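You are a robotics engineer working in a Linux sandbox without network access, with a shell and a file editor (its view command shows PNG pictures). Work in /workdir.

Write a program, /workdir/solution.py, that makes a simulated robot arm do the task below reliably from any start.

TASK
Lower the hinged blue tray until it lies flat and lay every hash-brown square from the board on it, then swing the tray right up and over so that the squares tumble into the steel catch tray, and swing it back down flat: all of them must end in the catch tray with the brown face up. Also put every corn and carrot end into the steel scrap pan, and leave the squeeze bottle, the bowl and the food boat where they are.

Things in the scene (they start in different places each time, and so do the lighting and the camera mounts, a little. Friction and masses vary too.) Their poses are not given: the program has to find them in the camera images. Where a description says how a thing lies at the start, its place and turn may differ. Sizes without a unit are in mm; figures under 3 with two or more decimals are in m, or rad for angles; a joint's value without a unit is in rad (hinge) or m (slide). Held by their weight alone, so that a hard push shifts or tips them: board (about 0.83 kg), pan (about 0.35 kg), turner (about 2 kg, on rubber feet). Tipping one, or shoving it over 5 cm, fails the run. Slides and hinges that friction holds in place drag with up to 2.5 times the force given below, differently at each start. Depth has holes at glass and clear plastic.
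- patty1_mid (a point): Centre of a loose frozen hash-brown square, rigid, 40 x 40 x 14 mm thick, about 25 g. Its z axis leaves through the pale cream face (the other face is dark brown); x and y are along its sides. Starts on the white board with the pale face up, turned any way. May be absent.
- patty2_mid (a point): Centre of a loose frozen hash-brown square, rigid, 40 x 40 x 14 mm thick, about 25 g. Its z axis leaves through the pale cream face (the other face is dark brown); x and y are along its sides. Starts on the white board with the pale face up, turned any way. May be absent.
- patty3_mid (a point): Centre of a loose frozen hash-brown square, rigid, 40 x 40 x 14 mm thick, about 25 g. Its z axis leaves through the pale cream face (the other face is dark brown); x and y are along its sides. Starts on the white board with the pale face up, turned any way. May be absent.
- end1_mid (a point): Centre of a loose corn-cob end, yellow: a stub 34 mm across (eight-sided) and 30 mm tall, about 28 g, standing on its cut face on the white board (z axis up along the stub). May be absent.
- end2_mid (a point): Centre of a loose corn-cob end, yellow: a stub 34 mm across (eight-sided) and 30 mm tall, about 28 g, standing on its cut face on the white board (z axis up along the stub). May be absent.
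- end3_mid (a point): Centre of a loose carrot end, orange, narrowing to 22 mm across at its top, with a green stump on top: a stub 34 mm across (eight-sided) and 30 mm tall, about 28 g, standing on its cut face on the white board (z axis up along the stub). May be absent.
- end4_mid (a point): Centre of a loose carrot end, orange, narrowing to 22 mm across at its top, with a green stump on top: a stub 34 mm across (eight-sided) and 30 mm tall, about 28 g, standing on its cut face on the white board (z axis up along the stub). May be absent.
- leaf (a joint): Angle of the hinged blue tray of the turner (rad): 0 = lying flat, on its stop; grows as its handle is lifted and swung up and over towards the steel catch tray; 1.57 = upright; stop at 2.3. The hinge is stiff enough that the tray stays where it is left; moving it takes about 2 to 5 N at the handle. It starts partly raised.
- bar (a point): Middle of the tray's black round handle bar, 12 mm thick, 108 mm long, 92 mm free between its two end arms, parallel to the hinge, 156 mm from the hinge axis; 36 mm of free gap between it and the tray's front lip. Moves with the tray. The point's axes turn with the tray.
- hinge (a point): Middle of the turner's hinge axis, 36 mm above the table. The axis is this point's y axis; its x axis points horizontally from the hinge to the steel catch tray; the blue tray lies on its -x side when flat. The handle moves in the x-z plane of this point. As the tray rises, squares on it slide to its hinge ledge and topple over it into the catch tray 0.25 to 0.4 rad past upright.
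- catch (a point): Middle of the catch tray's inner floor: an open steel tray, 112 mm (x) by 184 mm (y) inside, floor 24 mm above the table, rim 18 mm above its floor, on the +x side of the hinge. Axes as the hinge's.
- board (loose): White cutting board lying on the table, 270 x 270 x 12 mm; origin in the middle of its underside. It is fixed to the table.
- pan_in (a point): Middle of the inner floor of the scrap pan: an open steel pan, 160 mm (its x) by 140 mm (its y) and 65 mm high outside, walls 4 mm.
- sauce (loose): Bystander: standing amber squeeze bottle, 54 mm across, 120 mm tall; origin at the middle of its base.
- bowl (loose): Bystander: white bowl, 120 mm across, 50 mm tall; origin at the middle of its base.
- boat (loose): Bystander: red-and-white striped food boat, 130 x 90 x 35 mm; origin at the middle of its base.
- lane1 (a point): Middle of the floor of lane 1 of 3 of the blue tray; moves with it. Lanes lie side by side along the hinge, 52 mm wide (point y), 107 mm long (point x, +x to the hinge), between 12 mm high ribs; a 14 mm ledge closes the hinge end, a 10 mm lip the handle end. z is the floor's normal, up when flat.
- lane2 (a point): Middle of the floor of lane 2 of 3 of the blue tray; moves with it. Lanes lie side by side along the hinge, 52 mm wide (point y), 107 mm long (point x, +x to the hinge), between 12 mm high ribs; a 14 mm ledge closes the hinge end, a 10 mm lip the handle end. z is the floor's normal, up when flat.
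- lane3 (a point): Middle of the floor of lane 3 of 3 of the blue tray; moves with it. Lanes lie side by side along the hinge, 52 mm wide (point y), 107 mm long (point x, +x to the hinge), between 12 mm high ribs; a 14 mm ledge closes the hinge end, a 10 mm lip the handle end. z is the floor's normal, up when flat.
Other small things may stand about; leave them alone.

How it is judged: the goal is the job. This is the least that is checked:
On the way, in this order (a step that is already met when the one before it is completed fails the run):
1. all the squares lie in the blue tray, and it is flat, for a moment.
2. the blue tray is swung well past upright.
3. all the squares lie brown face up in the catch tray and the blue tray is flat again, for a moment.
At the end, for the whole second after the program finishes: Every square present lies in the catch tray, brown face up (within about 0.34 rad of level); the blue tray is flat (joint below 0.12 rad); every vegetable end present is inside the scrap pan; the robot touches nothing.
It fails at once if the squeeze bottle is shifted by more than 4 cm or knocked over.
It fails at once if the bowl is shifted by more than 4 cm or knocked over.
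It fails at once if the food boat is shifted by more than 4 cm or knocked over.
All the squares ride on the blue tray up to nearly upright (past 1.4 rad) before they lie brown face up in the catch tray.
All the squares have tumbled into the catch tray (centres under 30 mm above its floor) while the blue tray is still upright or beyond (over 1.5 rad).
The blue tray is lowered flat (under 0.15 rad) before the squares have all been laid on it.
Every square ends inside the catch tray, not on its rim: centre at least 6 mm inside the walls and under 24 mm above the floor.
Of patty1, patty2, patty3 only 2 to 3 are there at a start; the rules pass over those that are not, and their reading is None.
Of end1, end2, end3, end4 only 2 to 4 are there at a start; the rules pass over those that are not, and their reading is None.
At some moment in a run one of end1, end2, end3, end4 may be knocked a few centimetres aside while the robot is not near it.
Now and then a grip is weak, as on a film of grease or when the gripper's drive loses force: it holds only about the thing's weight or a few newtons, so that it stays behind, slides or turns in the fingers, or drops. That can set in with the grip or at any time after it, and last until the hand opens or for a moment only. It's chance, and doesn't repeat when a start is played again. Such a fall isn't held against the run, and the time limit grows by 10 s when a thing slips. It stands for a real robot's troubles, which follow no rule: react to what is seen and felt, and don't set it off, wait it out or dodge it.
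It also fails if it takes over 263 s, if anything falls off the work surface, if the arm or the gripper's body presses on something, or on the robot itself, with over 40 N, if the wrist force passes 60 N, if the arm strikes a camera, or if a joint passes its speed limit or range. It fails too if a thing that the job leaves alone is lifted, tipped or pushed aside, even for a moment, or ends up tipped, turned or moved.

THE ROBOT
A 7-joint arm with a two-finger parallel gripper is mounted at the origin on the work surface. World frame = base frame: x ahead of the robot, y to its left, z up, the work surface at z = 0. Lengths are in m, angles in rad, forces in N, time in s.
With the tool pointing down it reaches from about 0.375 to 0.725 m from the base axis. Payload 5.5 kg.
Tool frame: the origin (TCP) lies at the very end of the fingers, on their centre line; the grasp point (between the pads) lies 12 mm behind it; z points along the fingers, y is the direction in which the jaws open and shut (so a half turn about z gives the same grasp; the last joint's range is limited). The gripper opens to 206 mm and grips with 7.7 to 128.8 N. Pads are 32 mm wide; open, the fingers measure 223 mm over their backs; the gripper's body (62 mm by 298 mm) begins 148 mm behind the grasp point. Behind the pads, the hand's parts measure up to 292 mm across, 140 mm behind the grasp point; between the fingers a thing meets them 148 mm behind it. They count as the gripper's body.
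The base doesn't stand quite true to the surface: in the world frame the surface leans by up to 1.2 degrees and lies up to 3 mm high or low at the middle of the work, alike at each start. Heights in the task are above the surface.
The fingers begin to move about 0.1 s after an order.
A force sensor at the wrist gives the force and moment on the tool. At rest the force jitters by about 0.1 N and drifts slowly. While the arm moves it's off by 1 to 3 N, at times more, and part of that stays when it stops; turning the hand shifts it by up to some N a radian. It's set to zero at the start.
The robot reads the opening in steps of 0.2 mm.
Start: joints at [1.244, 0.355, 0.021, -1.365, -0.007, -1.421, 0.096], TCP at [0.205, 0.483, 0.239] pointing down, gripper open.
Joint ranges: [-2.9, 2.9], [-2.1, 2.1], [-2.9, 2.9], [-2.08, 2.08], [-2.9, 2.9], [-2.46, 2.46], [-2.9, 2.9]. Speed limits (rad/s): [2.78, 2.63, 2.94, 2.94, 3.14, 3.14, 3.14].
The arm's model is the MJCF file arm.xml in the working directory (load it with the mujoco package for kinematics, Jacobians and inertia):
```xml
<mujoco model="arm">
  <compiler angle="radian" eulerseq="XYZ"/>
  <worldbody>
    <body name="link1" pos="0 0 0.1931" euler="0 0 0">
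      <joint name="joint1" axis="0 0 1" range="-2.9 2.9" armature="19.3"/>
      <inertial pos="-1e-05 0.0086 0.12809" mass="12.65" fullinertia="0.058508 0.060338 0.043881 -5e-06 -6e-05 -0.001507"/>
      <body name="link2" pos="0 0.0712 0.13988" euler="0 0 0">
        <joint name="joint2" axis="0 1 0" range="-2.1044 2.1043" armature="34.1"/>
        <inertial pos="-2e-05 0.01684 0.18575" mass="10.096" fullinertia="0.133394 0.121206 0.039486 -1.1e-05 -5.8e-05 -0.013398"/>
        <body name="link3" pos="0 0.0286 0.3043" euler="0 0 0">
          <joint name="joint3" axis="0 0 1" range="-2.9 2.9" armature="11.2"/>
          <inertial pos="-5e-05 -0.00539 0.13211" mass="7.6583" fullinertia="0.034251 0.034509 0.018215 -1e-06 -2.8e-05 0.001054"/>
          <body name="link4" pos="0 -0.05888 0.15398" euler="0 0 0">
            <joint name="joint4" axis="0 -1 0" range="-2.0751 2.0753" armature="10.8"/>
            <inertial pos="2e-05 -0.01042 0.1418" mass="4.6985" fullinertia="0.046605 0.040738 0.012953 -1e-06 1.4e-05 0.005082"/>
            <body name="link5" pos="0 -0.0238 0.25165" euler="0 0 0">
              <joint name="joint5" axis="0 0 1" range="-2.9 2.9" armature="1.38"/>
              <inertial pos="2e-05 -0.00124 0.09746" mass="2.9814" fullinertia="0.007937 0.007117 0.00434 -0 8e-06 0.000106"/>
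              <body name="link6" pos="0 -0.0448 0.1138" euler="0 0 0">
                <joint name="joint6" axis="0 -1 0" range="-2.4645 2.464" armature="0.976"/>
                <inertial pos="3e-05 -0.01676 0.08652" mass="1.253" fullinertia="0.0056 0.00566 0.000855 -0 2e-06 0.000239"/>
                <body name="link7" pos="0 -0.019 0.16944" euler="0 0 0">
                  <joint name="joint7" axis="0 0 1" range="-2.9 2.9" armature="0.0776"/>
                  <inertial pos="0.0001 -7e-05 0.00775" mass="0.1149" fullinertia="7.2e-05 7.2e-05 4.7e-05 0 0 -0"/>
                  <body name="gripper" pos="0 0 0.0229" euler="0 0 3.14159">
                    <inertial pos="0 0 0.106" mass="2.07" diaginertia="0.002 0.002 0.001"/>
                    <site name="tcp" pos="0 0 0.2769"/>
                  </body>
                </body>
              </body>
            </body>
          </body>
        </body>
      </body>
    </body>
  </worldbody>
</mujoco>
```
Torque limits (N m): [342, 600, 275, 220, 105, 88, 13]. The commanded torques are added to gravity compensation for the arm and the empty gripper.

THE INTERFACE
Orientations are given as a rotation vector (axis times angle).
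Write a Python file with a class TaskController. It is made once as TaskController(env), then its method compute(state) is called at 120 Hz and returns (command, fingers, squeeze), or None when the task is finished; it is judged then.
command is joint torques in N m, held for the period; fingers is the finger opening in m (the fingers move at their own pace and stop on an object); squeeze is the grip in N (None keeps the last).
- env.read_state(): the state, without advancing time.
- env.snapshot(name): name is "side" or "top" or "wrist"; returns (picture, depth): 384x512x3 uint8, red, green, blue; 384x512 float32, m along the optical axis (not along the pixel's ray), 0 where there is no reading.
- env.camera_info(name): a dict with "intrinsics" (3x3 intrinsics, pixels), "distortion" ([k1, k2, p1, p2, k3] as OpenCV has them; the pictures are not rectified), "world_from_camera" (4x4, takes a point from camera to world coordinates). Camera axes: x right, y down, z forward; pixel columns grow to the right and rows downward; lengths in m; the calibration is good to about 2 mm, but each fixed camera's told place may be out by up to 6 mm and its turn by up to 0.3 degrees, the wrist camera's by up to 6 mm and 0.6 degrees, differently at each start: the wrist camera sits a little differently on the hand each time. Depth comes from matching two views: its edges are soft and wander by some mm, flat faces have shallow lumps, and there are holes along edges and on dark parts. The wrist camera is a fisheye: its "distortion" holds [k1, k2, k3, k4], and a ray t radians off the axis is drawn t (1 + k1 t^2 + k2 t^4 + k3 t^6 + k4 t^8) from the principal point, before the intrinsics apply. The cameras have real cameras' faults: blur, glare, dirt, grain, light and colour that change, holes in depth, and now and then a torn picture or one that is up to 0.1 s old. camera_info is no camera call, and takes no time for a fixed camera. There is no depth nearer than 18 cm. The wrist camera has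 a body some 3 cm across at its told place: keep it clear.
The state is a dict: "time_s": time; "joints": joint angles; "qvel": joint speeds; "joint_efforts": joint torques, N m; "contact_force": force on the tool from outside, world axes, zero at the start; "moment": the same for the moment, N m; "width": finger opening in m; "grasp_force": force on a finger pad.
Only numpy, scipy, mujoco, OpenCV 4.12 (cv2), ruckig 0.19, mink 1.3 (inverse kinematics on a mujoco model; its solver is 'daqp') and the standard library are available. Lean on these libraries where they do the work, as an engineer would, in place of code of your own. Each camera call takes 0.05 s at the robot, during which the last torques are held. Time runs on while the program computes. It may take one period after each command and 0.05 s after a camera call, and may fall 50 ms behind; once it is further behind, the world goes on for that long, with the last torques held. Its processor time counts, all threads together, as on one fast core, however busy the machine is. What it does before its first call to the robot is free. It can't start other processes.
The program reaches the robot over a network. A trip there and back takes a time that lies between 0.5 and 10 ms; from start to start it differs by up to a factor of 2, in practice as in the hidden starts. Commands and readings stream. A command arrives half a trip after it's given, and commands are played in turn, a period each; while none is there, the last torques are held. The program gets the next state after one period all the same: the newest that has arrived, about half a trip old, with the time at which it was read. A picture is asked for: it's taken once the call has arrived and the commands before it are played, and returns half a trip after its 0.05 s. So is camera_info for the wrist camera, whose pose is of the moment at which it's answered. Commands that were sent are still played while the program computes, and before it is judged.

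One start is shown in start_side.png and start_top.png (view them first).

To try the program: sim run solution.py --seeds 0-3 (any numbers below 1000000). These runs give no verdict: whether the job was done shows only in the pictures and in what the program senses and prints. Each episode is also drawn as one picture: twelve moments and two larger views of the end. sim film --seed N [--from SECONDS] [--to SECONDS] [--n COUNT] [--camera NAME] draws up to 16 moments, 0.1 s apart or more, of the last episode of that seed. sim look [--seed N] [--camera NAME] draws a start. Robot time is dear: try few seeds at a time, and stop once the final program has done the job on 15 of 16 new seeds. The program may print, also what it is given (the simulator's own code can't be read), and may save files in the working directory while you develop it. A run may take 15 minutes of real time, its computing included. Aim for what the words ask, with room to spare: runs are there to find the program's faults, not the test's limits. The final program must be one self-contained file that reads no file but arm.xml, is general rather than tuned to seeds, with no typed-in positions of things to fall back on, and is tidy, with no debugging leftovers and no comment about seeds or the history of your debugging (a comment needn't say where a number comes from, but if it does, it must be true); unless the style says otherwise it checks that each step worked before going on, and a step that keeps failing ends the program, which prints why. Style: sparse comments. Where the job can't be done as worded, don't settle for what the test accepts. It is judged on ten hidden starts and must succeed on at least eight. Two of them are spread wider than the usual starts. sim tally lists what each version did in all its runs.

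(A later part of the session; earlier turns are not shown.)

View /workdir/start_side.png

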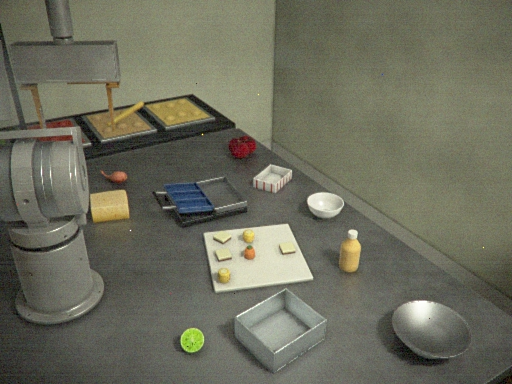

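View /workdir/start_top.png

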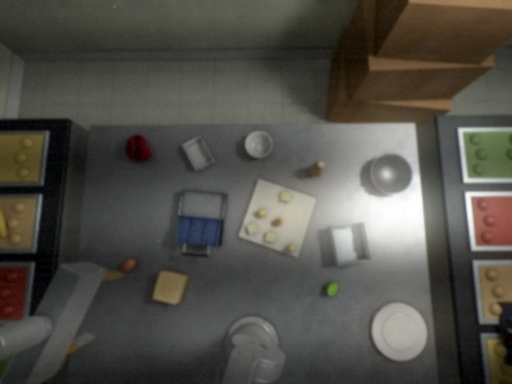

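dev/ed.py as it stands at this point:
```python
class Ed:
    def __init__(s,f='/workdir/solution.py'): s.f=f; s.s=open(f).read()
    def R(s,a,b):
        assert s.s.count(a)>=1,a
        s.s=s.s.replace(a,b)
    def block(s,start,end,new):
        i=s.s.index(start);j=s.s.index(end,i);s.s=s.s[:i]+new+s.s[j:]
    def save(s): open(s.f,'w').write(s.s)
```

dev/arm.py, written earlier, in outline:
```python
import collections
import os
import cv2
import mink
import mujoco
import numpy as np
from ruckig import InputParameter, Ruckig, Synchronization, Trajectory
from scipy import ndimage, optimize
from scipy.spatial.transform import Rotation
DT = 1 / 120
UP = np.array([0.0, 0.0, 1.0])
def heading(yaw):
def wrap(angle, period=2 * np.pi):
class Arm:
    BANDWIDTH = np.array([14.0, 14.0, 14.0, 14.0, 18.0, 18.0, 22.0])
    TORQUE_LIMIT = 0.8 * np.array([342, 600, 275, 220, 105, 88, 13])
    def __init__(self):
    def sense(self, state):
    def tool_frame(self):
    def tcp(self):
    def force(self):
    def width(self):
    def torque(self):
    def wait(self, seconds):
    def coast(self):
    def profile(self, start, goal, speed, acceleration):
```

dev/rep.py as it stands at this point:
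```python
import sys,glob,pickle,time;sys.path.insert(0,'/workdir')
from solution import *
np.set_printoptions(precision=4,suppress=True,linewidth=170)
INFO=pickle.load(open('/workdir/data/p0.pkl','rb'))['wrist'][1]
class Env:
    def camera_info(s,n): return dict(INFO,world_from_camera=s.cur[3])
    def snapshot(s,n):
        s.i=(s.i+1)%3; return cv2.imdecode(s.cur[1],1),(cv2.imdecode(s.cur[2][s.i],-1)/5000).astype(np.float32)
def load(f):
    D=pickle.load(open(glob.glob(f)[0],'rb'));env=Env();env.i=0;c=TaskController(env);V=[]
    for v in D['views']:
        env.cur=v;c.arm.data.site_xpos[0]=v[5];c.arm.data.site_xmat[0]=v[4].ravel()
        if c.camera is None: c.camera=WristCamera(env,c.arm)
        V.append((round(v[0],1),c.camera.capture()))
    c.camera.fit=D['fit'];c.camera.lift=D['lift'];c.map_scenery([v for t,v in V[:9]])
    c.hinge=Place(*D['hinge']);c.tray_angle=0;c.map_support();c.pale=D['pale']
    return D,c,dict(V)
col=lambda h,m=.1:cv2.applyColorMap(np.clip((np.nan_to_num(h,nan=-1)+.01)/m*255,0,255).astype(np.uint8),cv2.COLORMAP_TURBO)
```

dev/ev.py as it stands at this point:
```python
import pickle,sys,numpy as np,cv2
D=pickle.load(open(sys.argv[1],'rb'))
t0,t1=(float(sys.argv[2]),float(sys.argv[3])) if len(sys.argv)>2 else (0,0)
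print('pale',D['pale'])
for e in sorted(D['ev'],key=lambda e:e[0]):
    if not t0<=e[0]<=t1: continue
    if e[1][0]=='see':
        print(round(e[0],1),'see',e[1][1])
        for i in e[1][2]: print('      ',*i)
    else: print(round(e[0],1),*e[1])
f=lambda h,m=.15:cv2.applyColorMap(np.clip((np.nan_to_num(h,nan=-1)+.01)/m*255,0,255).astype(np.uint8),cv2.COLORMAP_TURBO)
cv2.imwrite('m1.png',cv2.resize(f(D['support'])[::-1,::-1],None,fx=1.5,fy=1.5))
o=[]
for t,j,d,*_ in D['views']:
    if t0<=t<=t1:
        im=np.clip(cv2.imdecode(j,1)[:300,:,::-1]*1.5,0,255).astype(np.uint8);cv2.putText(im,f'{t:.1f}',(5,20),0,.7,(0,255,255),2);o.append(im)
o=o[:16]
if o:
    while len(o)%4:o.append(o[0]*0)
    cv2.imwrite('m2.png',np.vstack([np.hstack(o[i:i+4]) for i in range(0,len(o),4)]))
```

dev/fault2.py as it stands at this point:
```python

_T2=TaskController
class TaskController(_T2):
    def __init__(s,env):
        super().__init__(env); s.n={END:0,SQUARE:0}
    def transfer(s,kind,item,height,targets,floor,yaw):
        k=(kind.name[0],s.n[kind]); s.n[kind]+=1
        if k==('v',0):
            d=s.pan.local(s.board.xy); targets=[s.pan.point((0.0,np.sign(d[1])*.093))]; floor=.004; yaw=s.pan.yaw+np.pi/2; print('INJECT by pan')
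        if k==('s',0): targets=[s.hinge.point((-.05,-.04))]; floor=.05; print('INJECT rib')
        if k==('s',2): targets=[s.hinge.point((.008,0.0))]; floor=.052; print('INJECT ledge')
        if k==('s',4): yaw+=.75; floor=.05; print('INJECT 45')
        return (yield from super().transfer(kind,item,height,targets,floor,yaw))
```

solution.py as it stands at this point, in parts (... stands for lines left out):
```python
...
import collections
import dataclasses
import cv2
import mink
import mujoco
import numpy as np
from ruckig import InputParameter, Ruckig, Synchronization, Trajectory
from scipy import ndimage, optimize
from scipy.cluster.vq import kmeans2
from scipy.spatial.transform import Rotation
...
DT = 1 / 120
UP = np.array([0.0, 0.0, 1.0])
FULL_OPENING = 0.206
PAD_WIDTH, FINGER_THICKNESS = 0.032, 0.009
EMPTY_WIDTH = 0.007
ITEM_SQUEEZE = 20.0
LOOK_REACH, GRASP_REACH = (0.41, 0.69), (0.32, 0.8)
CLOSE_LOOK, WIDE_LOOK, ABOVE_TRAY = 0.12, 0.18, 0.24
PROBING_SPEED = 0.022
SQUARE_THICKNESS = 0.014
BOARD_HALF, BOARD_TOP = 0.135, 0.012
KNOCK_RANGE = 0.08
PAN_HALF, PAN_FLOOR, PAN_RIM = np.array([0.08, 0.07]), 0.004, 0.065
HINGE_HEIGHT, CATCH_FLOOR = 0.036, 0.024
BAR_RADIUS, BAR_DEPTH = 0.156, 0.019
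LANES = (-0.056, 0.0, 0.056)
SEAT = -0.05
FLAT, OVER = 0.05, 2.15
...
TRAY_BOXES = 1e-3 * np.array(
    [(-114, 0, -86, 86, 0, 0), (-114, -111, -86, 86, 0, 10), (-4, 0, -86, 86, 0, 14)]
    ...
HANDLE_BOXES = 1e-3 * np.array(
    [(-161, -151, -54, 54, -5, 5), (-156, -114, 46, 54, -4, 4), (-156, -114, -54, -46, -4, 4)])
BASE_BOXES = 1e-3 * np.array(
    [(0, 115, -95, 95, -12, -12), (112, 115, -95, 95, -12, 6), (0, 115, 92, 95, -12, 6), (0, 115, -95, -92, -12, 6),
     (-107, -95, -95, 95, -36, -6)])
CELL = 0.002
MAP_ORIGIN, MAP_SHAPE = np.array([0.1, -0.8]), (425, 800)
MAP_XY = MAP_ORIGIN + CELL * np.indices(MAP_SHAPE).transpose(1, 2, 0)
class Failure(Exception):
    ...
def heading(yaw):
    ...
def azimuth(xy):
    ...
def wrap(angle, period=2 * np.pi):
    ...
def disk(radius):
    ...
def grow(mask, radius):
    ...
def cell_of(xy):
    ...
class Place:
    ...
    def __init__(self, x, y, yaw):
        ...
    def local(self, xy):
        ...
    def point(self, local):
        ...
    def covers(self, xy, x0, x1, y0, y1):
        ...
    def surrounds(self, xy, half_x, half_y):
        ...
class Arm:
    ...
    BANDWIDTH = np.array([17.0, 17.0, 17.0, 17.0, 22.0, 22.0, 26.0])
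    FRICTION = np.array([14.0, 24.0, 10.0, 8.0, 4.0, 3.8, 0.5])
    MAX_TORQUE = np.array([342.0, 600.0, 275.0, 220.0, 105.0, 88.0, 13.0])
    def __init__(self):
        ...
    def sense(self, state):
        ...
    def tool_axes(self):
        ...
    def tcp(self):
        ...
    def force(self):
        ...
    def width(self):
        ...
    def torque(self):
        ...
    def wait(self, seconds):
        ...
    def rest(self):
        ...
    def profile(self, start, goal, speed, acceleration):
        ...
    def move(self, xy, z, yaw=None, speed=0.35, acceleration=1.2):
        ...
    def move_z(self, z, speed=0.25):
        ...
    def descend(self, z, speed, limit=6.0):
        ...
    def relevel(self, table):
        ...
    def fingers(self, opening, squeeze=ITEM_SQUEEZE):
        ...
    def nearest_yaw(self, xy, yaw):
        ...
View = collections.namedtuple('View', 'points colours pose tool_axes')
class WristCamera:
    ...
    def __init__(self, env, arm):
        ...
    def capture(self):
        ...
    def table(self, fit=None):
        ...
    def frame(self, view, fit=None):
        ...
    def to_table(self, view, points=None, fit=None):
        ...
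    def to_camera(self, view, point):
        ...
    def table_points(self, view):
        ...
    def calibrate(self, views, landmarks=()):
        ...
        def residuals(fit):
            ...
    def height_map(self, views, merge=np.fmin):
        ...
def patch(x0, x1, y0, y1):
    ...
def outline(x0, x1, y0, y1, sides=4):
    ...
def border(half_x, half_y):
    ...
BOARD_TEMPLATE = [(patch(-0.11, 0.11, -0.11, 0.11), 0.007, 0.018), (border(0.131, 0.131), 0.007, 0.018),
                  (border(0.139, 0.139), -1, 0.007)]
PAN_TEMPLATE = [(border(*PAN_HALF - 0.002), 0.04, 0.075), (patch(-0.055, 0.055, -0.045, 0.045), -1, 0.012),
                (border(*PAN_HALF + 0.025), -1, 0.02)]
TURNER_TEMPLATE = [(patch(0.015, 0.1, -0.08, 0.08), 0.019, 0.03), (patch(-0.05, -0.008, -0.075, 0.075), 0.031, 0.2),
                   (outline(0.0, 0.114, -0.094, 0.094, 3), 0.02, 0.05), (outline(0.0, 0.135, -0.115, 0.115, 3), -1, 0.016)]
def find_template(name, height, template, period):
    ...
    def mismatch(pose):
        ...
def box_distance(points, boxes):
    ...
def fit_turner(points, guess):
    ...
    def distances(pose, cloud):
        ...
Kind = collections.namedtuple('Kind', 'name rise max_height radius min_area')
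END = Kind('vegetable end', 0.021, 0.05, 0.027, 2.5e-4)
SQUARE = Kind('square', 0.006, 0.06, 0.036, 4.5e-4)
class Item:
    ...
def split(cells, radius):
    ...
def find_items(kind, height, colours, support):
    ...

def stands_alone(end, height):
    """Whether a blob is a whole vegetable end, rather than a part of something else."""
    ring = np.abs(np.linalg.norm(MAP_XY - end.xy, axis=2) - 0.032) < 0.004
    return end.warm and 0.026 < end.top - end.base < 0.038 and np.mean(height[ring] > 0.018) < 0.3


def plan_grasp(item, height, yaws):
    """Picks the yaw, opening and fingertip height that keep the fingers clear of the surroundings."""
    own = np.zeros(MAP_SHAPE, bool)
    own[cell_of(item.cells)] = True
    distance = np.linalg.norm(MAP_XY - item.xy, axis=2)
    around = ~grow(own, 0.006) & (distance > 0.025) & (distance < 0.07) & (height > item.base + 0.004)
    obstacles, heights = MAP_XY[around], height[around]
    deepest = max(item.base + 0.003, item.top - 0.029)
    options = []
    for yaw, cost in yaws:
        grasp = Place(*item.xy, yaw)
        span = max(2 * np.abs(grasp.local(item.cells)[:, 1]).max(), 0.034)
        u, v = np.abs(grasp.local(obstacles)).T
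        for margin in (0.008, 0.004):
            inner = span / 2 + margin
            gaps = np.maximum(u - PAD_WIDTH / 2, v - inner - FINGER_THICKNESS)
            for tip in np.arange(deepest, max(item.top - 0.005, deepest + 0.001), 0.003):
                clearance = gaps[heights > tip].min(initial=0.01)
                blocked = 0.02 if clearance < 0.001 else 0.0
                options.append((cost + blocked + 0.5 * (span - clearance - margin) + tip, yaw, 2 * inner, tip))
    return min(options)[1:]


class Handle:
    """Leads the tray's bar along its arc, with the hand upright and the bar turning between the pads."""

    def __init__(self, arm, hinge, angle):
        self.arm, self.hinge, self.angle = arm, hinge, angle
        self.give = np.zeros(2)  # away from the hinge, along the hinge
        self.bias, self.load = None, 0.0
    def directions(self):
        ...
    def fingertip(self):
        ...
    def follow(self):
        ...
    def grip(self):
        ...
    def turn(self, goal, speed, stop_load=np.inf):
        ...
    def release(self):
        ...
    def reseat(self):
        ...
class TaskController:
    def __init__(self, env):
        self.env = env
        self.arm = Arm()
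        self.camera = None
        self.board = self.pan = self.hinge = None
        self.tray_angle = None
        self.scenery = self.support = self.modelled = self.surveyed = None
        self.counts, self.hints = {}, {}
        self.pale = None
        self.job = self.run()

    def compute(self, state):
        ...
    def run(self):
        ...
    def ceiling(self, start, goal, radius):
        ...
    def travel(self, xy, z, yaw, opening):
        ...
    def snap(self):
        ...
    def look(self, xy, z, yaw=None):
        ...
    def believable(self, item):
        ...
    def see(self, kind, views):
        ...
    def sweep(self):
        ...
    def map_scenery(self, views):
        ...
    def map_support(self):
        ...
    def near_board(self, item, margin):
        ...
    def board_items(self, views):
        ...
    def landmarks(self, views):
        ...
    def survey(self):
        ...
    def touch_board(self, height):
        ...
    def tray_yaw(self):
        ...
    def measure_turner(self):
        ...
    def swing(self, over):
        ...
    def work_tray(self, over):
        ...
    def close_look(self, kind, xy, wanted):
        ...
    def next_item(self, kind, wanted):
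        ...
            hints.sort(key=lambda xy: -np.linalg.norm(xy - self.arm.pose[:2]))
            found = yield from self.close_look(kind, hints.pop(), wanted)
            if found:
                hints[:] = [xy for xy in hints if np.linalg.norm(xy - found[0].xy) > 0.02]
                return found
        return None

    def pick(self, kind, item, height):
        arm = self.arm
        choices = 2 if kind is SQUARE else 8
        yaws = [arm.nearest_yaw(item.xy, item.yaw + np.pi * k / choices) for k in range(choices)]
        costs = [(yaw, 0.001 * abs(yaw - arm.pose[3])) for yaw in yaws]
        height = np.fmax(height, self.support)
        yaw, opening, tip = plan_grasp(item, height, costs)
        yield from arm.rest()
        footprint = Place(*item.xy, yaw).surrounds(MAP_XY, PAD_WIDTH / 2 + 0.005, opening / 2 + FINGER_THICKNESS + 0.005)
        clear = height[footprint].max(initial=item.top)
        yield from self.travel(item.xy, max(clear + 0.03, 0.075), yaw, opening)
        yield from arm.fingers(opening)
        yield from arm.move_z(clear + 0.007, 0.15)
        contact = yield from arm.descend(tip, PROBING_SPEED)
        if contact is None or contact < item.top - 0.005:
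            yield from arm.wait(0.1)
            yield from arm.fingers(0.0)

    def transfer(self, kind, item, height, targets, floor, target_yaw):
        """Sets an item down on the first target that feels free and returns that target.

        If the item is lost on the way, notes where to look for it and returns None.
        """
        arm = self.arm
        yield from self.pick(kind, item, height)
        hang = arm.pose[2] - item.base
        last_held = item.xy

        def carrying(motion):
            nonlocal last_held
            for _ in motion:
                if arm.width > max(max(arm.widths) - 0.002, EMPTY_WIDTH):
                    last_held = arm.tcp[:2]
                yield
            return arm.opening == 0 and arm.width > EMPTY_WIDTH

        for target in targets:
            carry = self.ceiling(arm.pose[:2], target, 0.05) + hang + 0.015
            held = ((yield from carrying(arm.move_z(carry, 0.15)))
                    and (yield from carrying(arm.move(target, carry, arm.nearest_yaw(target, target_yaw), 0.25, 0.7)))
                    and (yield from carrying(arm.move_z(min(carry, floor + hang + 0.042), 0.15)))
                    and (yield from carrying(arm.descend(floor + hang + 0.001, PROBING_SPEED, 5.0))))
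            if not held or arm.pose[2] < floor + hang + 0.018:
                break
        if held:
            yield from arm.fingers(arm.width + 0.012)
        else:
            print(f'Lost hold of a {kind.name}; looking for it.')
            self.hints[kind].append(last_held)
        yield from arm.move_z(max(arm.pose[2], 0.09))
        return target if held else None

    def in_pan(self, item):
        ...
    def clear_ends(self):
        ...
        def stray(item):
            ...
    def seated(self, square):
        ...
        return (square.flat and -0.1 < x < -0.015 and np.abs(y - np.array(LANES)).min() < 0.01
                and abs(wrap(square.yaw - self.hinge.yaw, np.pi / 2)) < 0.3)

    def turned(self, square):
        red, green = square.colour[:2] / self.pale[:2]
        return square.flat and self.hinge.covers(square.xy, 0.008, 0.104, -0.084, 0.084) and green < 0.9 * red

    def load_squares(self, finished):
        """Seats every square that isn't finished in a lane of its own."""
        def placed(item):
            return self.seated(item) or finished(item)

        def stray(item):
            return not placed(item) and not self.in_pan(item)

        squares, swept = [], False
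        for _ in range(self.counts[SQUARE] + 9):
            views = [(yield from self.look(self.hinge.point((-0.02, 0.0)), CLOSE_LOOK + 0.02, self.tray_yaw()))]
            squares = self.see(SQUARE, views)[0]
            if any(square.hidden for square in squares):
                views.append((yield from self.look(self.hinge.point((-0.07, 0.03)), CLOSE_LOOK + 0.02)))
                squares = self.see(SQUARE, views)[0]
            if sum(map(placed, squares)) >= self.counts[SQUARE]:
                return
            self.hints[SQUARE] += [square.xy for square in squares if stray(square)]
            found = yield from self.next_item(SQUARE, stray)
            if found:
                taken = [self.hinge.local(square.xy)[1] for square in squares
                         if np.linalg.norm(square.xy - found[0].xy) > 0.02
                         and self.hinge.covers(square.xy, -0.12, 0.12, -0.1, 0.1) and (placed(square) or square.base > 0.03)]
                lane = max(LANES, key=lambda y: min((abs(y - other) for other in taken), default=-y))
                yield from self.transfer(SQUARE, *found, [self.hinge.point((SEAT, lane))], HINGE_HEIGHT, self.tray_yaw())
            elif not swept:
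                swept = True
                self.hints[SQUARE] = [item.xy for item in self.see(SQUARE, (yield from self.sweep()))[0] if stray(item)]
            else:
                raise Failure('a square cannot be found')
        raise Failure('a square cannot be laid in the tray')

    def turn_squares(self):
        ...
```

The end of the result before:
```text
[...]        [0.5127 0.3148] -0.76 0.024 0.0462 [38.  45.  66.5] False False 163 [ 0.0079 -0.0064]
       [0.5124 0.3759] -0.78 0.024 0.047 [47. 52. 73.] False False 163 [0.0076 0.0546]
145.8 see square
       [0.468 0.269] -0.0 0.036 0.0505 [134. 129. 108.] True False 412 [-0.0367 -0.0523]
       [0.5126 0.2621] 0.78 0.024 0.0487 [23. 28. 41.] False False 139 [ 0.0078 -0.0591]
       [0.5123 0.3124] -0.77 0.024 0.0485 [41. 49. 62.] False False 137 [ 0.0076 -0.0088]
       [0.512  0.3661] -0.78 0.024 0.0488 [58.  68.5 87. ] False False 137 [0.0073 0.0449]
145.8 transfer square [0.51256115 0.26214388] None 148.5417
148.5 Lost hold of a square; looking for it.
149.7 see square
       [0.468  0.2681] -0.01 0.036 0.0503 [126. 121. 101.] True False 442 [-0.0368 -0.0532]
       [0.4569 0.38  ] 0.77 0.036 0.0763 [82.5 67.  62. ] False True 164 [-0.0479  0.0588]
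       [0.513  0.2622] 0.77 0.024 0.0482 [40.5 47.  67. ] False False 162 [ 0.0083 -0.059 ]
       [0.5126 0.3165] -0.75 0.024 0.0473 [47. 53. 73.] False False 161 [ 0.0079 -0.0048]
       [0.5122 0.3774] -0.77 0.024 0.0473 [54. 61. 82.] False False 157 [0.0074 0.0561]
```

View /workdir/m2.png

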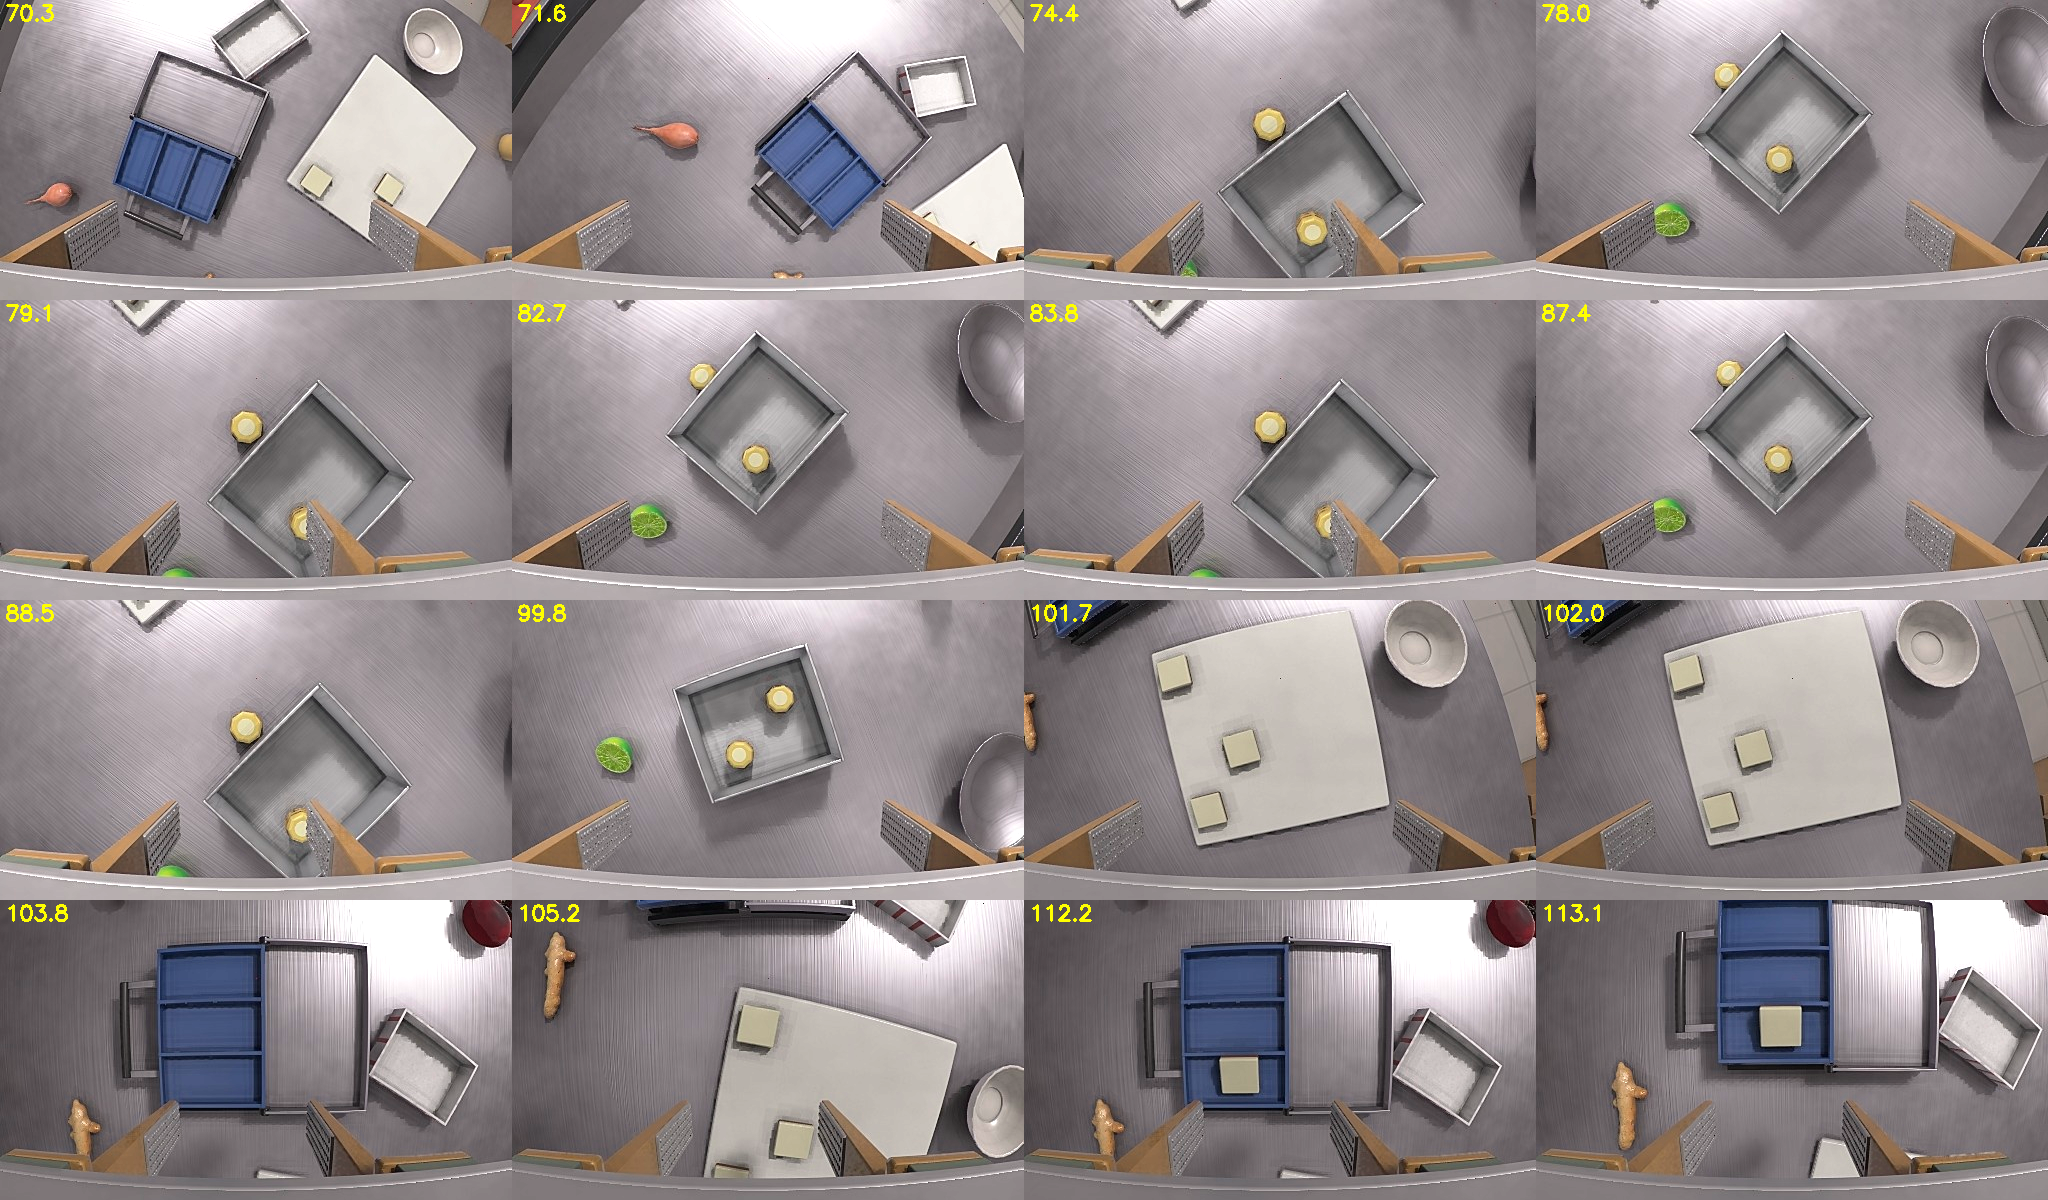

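```bash
cd /workdir; python - <<'E'
import sys;sys.path.insert(0,'dev')
from ed import Ed
e=Ed();R=e.R;block=e.block
block("def plan_grasp(","class Handle:",'''def plan_grasp(item, height, support, grasps):
    """Of the (place, cost) given, picks the place, opening and fingertip height that best clear the surroundings."""
    own = np.zeros(MAP_SHAPE, bool)
    own[cell_of(item.cells)] = True
    distance = np.linalg.norm(MAP_XY - item.xy, axis=2)
    others = np.where(grow(own, 0.006) | (distance < 0.025), support, np.fmax(height, support))
    around = (distance < 0.07) & (others > item.base + 0.004)
    obstacles, heights, own_heights = MAP_XY[around], others[around], height[cell_of(item.cells)]
    deepest = max(item.base + 0.003, item.top - 0.029)
    options = []
    for place, cost in grasps:
        across = place.local(item.cells)[:, 1]
        span = 2 * np.abs(across).max()
        shoulder = min(own_heights[side * across > 0.25 * span].max(initial=0) for side in (-1, 1))
        u, v = np.abs(place.local(obstacles)).T
        for margin in (0.008, 0.004):
            opening = max(span, 0.034) + 2 * margin
            gaps = np.maximum(u - PAD_WIDTH / 2, v - opening / 2 - FINGER_THICKNESS)
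            for tip in np.arange(deepest, max(item.top - 0.004, deepest + 0.001), 0.003):
                clearance = gaps[heights > tip].min(initial=0.01)
                penalty = 0.03 * (clearance < 0.001) + 0.03 * (shoulder < tip + 0.005)
                score = cost + penalty + 0.5 * (max(span, 0.03) - clearance - margin) + tip
                options.append((score, place, opening, tip, max(item.top, heights[gaps < 0.005].max(initial=0))))
    return min(options, key=lambda option: option[0])[1:]


''')
R('"""Of the (place, cost) given, picks the place, opening and fingertip height that best clear the surroundings."""','''"""Picks the one of grasps (place, cost) that best clears the surroundings.

    Returns its place, the opening, the fingertip height and the height of the tallest thing at the fingers.
    """''')
block("    def pick(self","    def transfer(",'''    def pick(self, kind, item, height):
        arm, grasps = self.arm, []
        turns, shifts = (2, [0.0]) if kind is SQUARE else (24, [0.0, -0.007, 0.007])
        for yaw in (arm.nearest_yaw(item.xy, item.yaw + np.pi * k / turns) for k in range(turns)):
            repeats = sum(np.linalg.norm(item.xy - tried.xy) < 0.012 and abs(wrap(yaw - tried.yaw, np.pi)) < 0.1
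                          for tried in self.blocked)
            grasps += [(Place(*item.xy + shift * heading(yaw)[:2], yaw),
                        0.001 * abs(yaw - arm.pose[3]) + 0.7 * abs(shift) + 0.04 * repeats) for shift in shifts]
        place, opening, tip, clear = plan_grasp(item, height, self.support, grasps)
        yield from arm.rest()
        yield from self.travel(place.xy, max(clear + 0.03, 0.075), place.yaw, opening)
        yield from arm.fingers(opening)
        yield from arm.move_z(clear + 0.007, 0.15)
        contact = yield from arm.descend(tip, PROBING_SPEED)
        if contact is None or contact < item.top - 0.005:
            yield from arm.wait(0.1)
            yield from arm.fingers(0.0)
        else:
            self.blocked.append(place)

    def topple(self):
        """Pushes over a square that stands on its edge between the open fingers, along its lane."""
        yield from self.arm.move_z(HINGE_HEIGHT + 0.03, 0.1)
        yield from self.arm.fingers(0.06)
        yield from self.arm.move(self.arm.pose[:2] + 0.042 * self.hinge.axes[0], self.arm.pose[2], speed=0.06)

''')
R("""            yield from arm.fingers(arm.width + 0.012)
        else:
            print(f'Lost hold of a {kind.name}; looking for it.')""","""            on_edge = kind is SQUARE and arm.width < 2 * SQUARE_THICKNESS
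            yield from arm.fingers(arm.width + 0.012)
            if on_edge:
                yield from self.topple()
        else:
            print(f'No hold on a {kind.name}; looking for it again.')""")
R("        self.counts, self.hints = {}, {}\n","        self.counts, self.hints, self.blocked = {}, {}, []\n")
R("""            views = [(yield from self.look(self.hinge.point((-0.02, 0.0)), CLOSE_LOOK + 0.02, self.tray_yaw()))]
            squares = self.see(SQUARE, views)[0]
            if any(square.hidden for square in squares):
                views.append((yield from self.look(self.hinge.point((-0.07, 0.03)), CLOSE_LOOK + 0.02)))
                squares = self.see(SQUARE, views)[0]
""","""            squares = yield from self.inspect_turner()
""")
R("    def load_squares(",'''    def inspect_turner(self):
        """Makes sure that the turner is in place with its tray flat; returns the squares in sight."""
        views = [(yield from self.look(self.hinge.point((-0.02, 0.0)), CLOSE_LOOK + 0.02, self.tray_yaw()))]
        hinge, angle, _ = fit_turner(self.camera.to_table(views[0]), self.hinge)
        if angle > FLAT or np.linalg.norm(hinge.xy - self.hinge.xy) > 0.003:
            views = yield from self.measure_turner()
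            if self.tray_angle > FLAT:
                views = yield from self.work_tray(over=False)
        if any(square.hidden for square in self.see(SQUARE, views)[0]):
            views.append((yield from self.look(self.hinge.point((-0.07, 0.03)), CLOSE_LOOK + 0.02)))
        return self.see(SQUARE, views)[0]

    def load_squares(''')
R("        squares, swept = [], False\n","        swept = False\n")
e.save()
E
python - <<'E'
import sys;sys.path.insert(0,'dev')
from rep import *
D,c,V=load('data/r_17997*')
for t,k in ((74.4,END),(79.1,END),(113.1,SQUARE),(130.5,SQUARE),(121.9,SQUARE)):
    I,h=c.see(k,[V[t]])
    for i in I:
        n,sh=(2,[0]) if k is SQUARE else (24,[0,-.007,.007])
        t0=time.time();p,o,tip,cl=plan_grasp(i,h,c.support,[(Place(*i.xy+s*heading(y)[:2],y),.7*abs(s)) for y in i.yaw+np.arange(n)*np.pi/n for s in sh])
        print(t,i.xy,'->',p.xy-i.xy,round(p.yaw,2),round(o,3),round(tip,3),round(cl,3),'pan',round(c.pan.yaw,2),round(time.time()-t0,2))
E
sed -i "s/if k==('s',4): yaw+=.75; floor=.05; print('INJECT 45')/if k==('s',4): yaw+=.75; floor=.05; print('INJECT 45')/" dev/fault2.py
cat solution.py dev/tail.py dev/fault2.py > dev/f4.py; sim run dev/f4.py --seeds 3; python dev/ev.py $(ls -t data/r_*|head -1) 100 170 | cut -c1-150
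```

View /workdir/m2.png

```text
74.4 [ 0.4199 -0.2875] -> [0. 0.] 1.55 0.052 0.003 0.065 pan 3.04 0.02
79.1 [ 0.4202 -0.2873] -> [0. 0.] 1.54 0.05 0.003 0.065 pan 3.04 0.02
113.1 [0.4533 0.2701] -> [0. 0.] 1.56 0.061 0.039 0.059 pan 3.04 0.01
130.5 [0.455  0.2682] -> [0. 0.] 1.55 0.062 0.039 0.051 pan 3.04 0.0
130.5 [0.5222 0.3188] -> [0. 0.] 0.12 0.062 0.053 0.058 pan 3.04 0.0
121.9 [ 0.4848 -0.0795] -> [0. 0.] -0.19 0.059 0.015 0.026 pan 3.04 0.0
121.9 [ 0.5569 -0.0262] -> [0. 0.] 1.42 0.059 0.015 0.026 pan 3.04 0.0
seed 3: ran (169.16 s, 4.19 s of it while the program computed)
  peaks (forces smoothed over 0.04 s; joint_speed as a share of its limit): {'wrist_N': 10.92, 'joint_speed': 0.56}
  printed:
    [  15.0] Found 3 squares and 2 vegetable ends.
    [  22.5] fit [ 0.0036  0.0045  0.0024 -0.0006  0.0005 -0.0178 -0.0023  0.0029] lift -0.0026 board [ 0.6015 -0.0162] pan [ 0.4093 -0.3818]
    [  26.2] turner [0.5047 0.3216] 6.2858 0.348 0.96
    [  37.0] turner [0.5047 0.3211] 6.2852 0.004 0.97
    [  38.7] INJECT by pan
    [  89.2] turner [0.5046 0.3212] 6.2861 0.005 0.98
    [  90.6] INJECT rib
    [  97.6] turner [0.5047 0.3211] 6.2851 0.005 0.93
    [ 104.9] turner [0.5051 0.3213] 6.2872 0.005 0.93
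    [ 106.8] INJECT ledge
    [ 110.3] No hold on a square; looking for it again.
    [ 112.1] turner [0.5045 0.3212] 6.2866 0.006 0.93
    [ 122.8] turner [0.5049 0.3211] 6.2858 0.006 0.89
    [ 124.8] INJECT 45
    [ 133.1] turner [0.5047 0.3212] 6.2858 0.007 0.85
    [ 141.5] turner [0.5047 0.321 ] 6.2894 0.006 0.84
    [ 161.8] turner [0.5044 0.3211] 6.2822 0.004 0.84
    [ 166.5] Done: the squares are turned and the ends are in the pan.
    /workdir/data/r_18325_3542.pkl
seed 3 drawn, picture: /workdir/pics/film_20_3.png
1 run
pale [108. 104.  87.]
104.9 turner [0.50506068 0.32125603] 6.2872 0.005 0.93
104.9 see square
       [0.4549 0.266 ] 0.05 0.036 0.0504 [123. 119.  99.] True False 429 [-0.05  -0.055]
104.9 see square
       [0.4549 0.266 ] 0.05 0.036 0.0504 [123. 119.  99.] True False 429 [-0.05  -0.055]
106.8 see square
       [ 0.4845 -0.0801] -0.14 0.012 0.026 [122. 117.  99.] True False 433 [-0.021  -0.4012]
       [ 0.5573 -0.026 ] -0.17 0.012 0.0261 [126. 121. 101.] True False 438 [ 0.0519 -0.3473]
106.8 INJECT ledge
106.8 transfer square [ 0.5573105  -0.02603196] None 110.7417
110.3 No hold on a square; looking for it again.
112.1 turner [0.50447459 0.32121656] 6.2866 0.006 0.93
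112.1 see square
       [0.455 0.266] 0.02 0.036 0.0504 [123. 118.  99.] True False 426 [-0.0499 -0.0551]
112.1 see square
       [0.455 0.266] 0.02 0.036 0.0504 [123. 118.  99.] True False 426 [-0.0499 -0.0551]
114.0 see square
       [ 0.484  -0.0804] -0.16 0.012 0.026 [122. 117.  99.] True False 441 [-0.0216 -0.4015]
       [ 0.5577 -0.0254] -0.18 0.012 0.0261 [127. 121. 102.] True False 418 [ 0.0523 -0.3466]
114.0 transfer square [ 0.55769856 -0.02539234] [0.45462134 0.37701635] 121.8333
122.8 turner [0.50485401 0.32105942] 6.2858 0.006 0.89
122.8 see square
       [0.4548 0.2655] 0.08 0.036 0.0504 [123. 118.  99.] True False 452 [-0.05   -0.0555]
       [0.4534 0.3772] -0.02 0.036 0.0506 [132. 127. 106.] True False 420 [-0.0512  0.0562]
122.8 see square
       [0.4548 0.2655] 0.08 0.036 0.0504 [123. 118.  99.] True False 452 [-0.05   -0.0555]
       [0.4534 0.3772] -0.02 0.036 0.0506 [132. 127. 106.] True False 420 [-0.0512  0.0562]
124.8 see square
       [ 0.484  -0.0789] -0.19 0.012 0.0261 [129. 125. 105.] True False 425 [-0.0215 -0.3999]
124.8 INJECT 45
124.8 transfer square [ 0.48401882 -0.07887059] [0.45473496 0.32101647] 131.925
133.1 turner [0.50472374 0.32116285] 6.2858 0.007 0.85
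133.1 see square
       [0.4551 0.3205] 0.74 0.036 0.0625 [126. 121. 101.] False False 452 [-0.0496 -0.0005]
       [0.455  0.2662] 0.05 0.036 0.0503 [123. 119.  99.] True False 432 [-0.0498 -0.0548]
       [0.4541 0.3772] -0.03 0.036 0.0506 [133. 127. 107.] True False 427 [-0.0505  0.0562]
133.1 see square
       [0.4551 0.3205] 0.74 0.036 0.0625 [126. 121. 101.] False False 452 [-0.0496 -0.0005]
       [0.455  0.2662] 0.05 0.036 0.0503 [123. 119.  99.] True False 432 [-0.0498 -0.0548]
       [0.4541 0.3772] -0.03 0.036 0.0506 [133. 127. 107.] True False 427 [-0.0505  0.0562]
134.0 see square
       [0.4557 0.3219] 0.74 0.036 0.0624 [123. 118.  99.] False False 441 [-0.049   0.0008]
       [0.4543 0.2662] -0.02 0.036 0.0503 [122.  116.5  98. ] True False 429 [-0.0506 -0.0548]
       [0.4541 0.3774] 0.02 0.036 0.0506 [129. 125. 105.] True False 434 [-0.0505  0.0564]
134.0 transfer square [0.45572336 0.32186395] [0.45473496 0.32101647] 140.675
141.5 turner [0.50474568 0.32095579] 6.2894 0.006 0.84
141.5 see square
       [0.4549 0.2655] 0.07 0.036 0.0504 [123. 118.  99.] True False 435 [-0.05   -0.0555]
       [0.4551 0.3224] -0.01 0.036 0.0505 [125. 120. 101.] True False 442 [-0.0496  0.0014]
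       [0.4538 0.3773] 0.0 0.036 0.0506 [132. 127. 106.] True False 434 [-0.0508  0.0563]
141.5 see square
       [0.4549 0.2655] 0.07 0.036 0.0504 [123. 118.  99.] True False 435 [-0.05   -0.0555]
       [0.4551 0.3224] -0.01 0.036 0.0505 [125. 120. 101.] True False 442 [-0.0496  0.0014]
       [0.4538 0.3773] 0.0 0.036 0.0506 [132. 127. 106.] True False 434 [-0.0508  0.0563]
141.5 swing True True 158.3583 [0.50473486 0.32111792] 6.285214359954705
161.8 turner [0.50437425 0.32108912] 6.2822 0.004 0.84
161.8 see square
       [0.5487 0.2672] 0.03 0.024 0.038 [78. 51. 42.] True False 383 [ 0.0444 -0.0538]
       [0.5493 0.3233] -0.01 0.024 0.0385 [79. 54. 45.] True False 392 [0.0449 0.0023]
       [0.549 0.377] -0.05 0.024 0.0383 [86.  58.5 49. ] True False 407 [0.0446 0.056 ]
164.7 see vegetable end
       [ 0.3734 -0.4056] 0.4 0.004 0.0347 [150. 133.  78.] False False 202 [-0.1302 -0.7268]
       [ 0.4451 -0.3617] 0.1 0.004 0.0346 [151. 134.  80.] False False 231 [-0.0586 -0.6828]
166.5 see vegetable end
166.5 Done: the squares are turned and the ends are in the pan.
```

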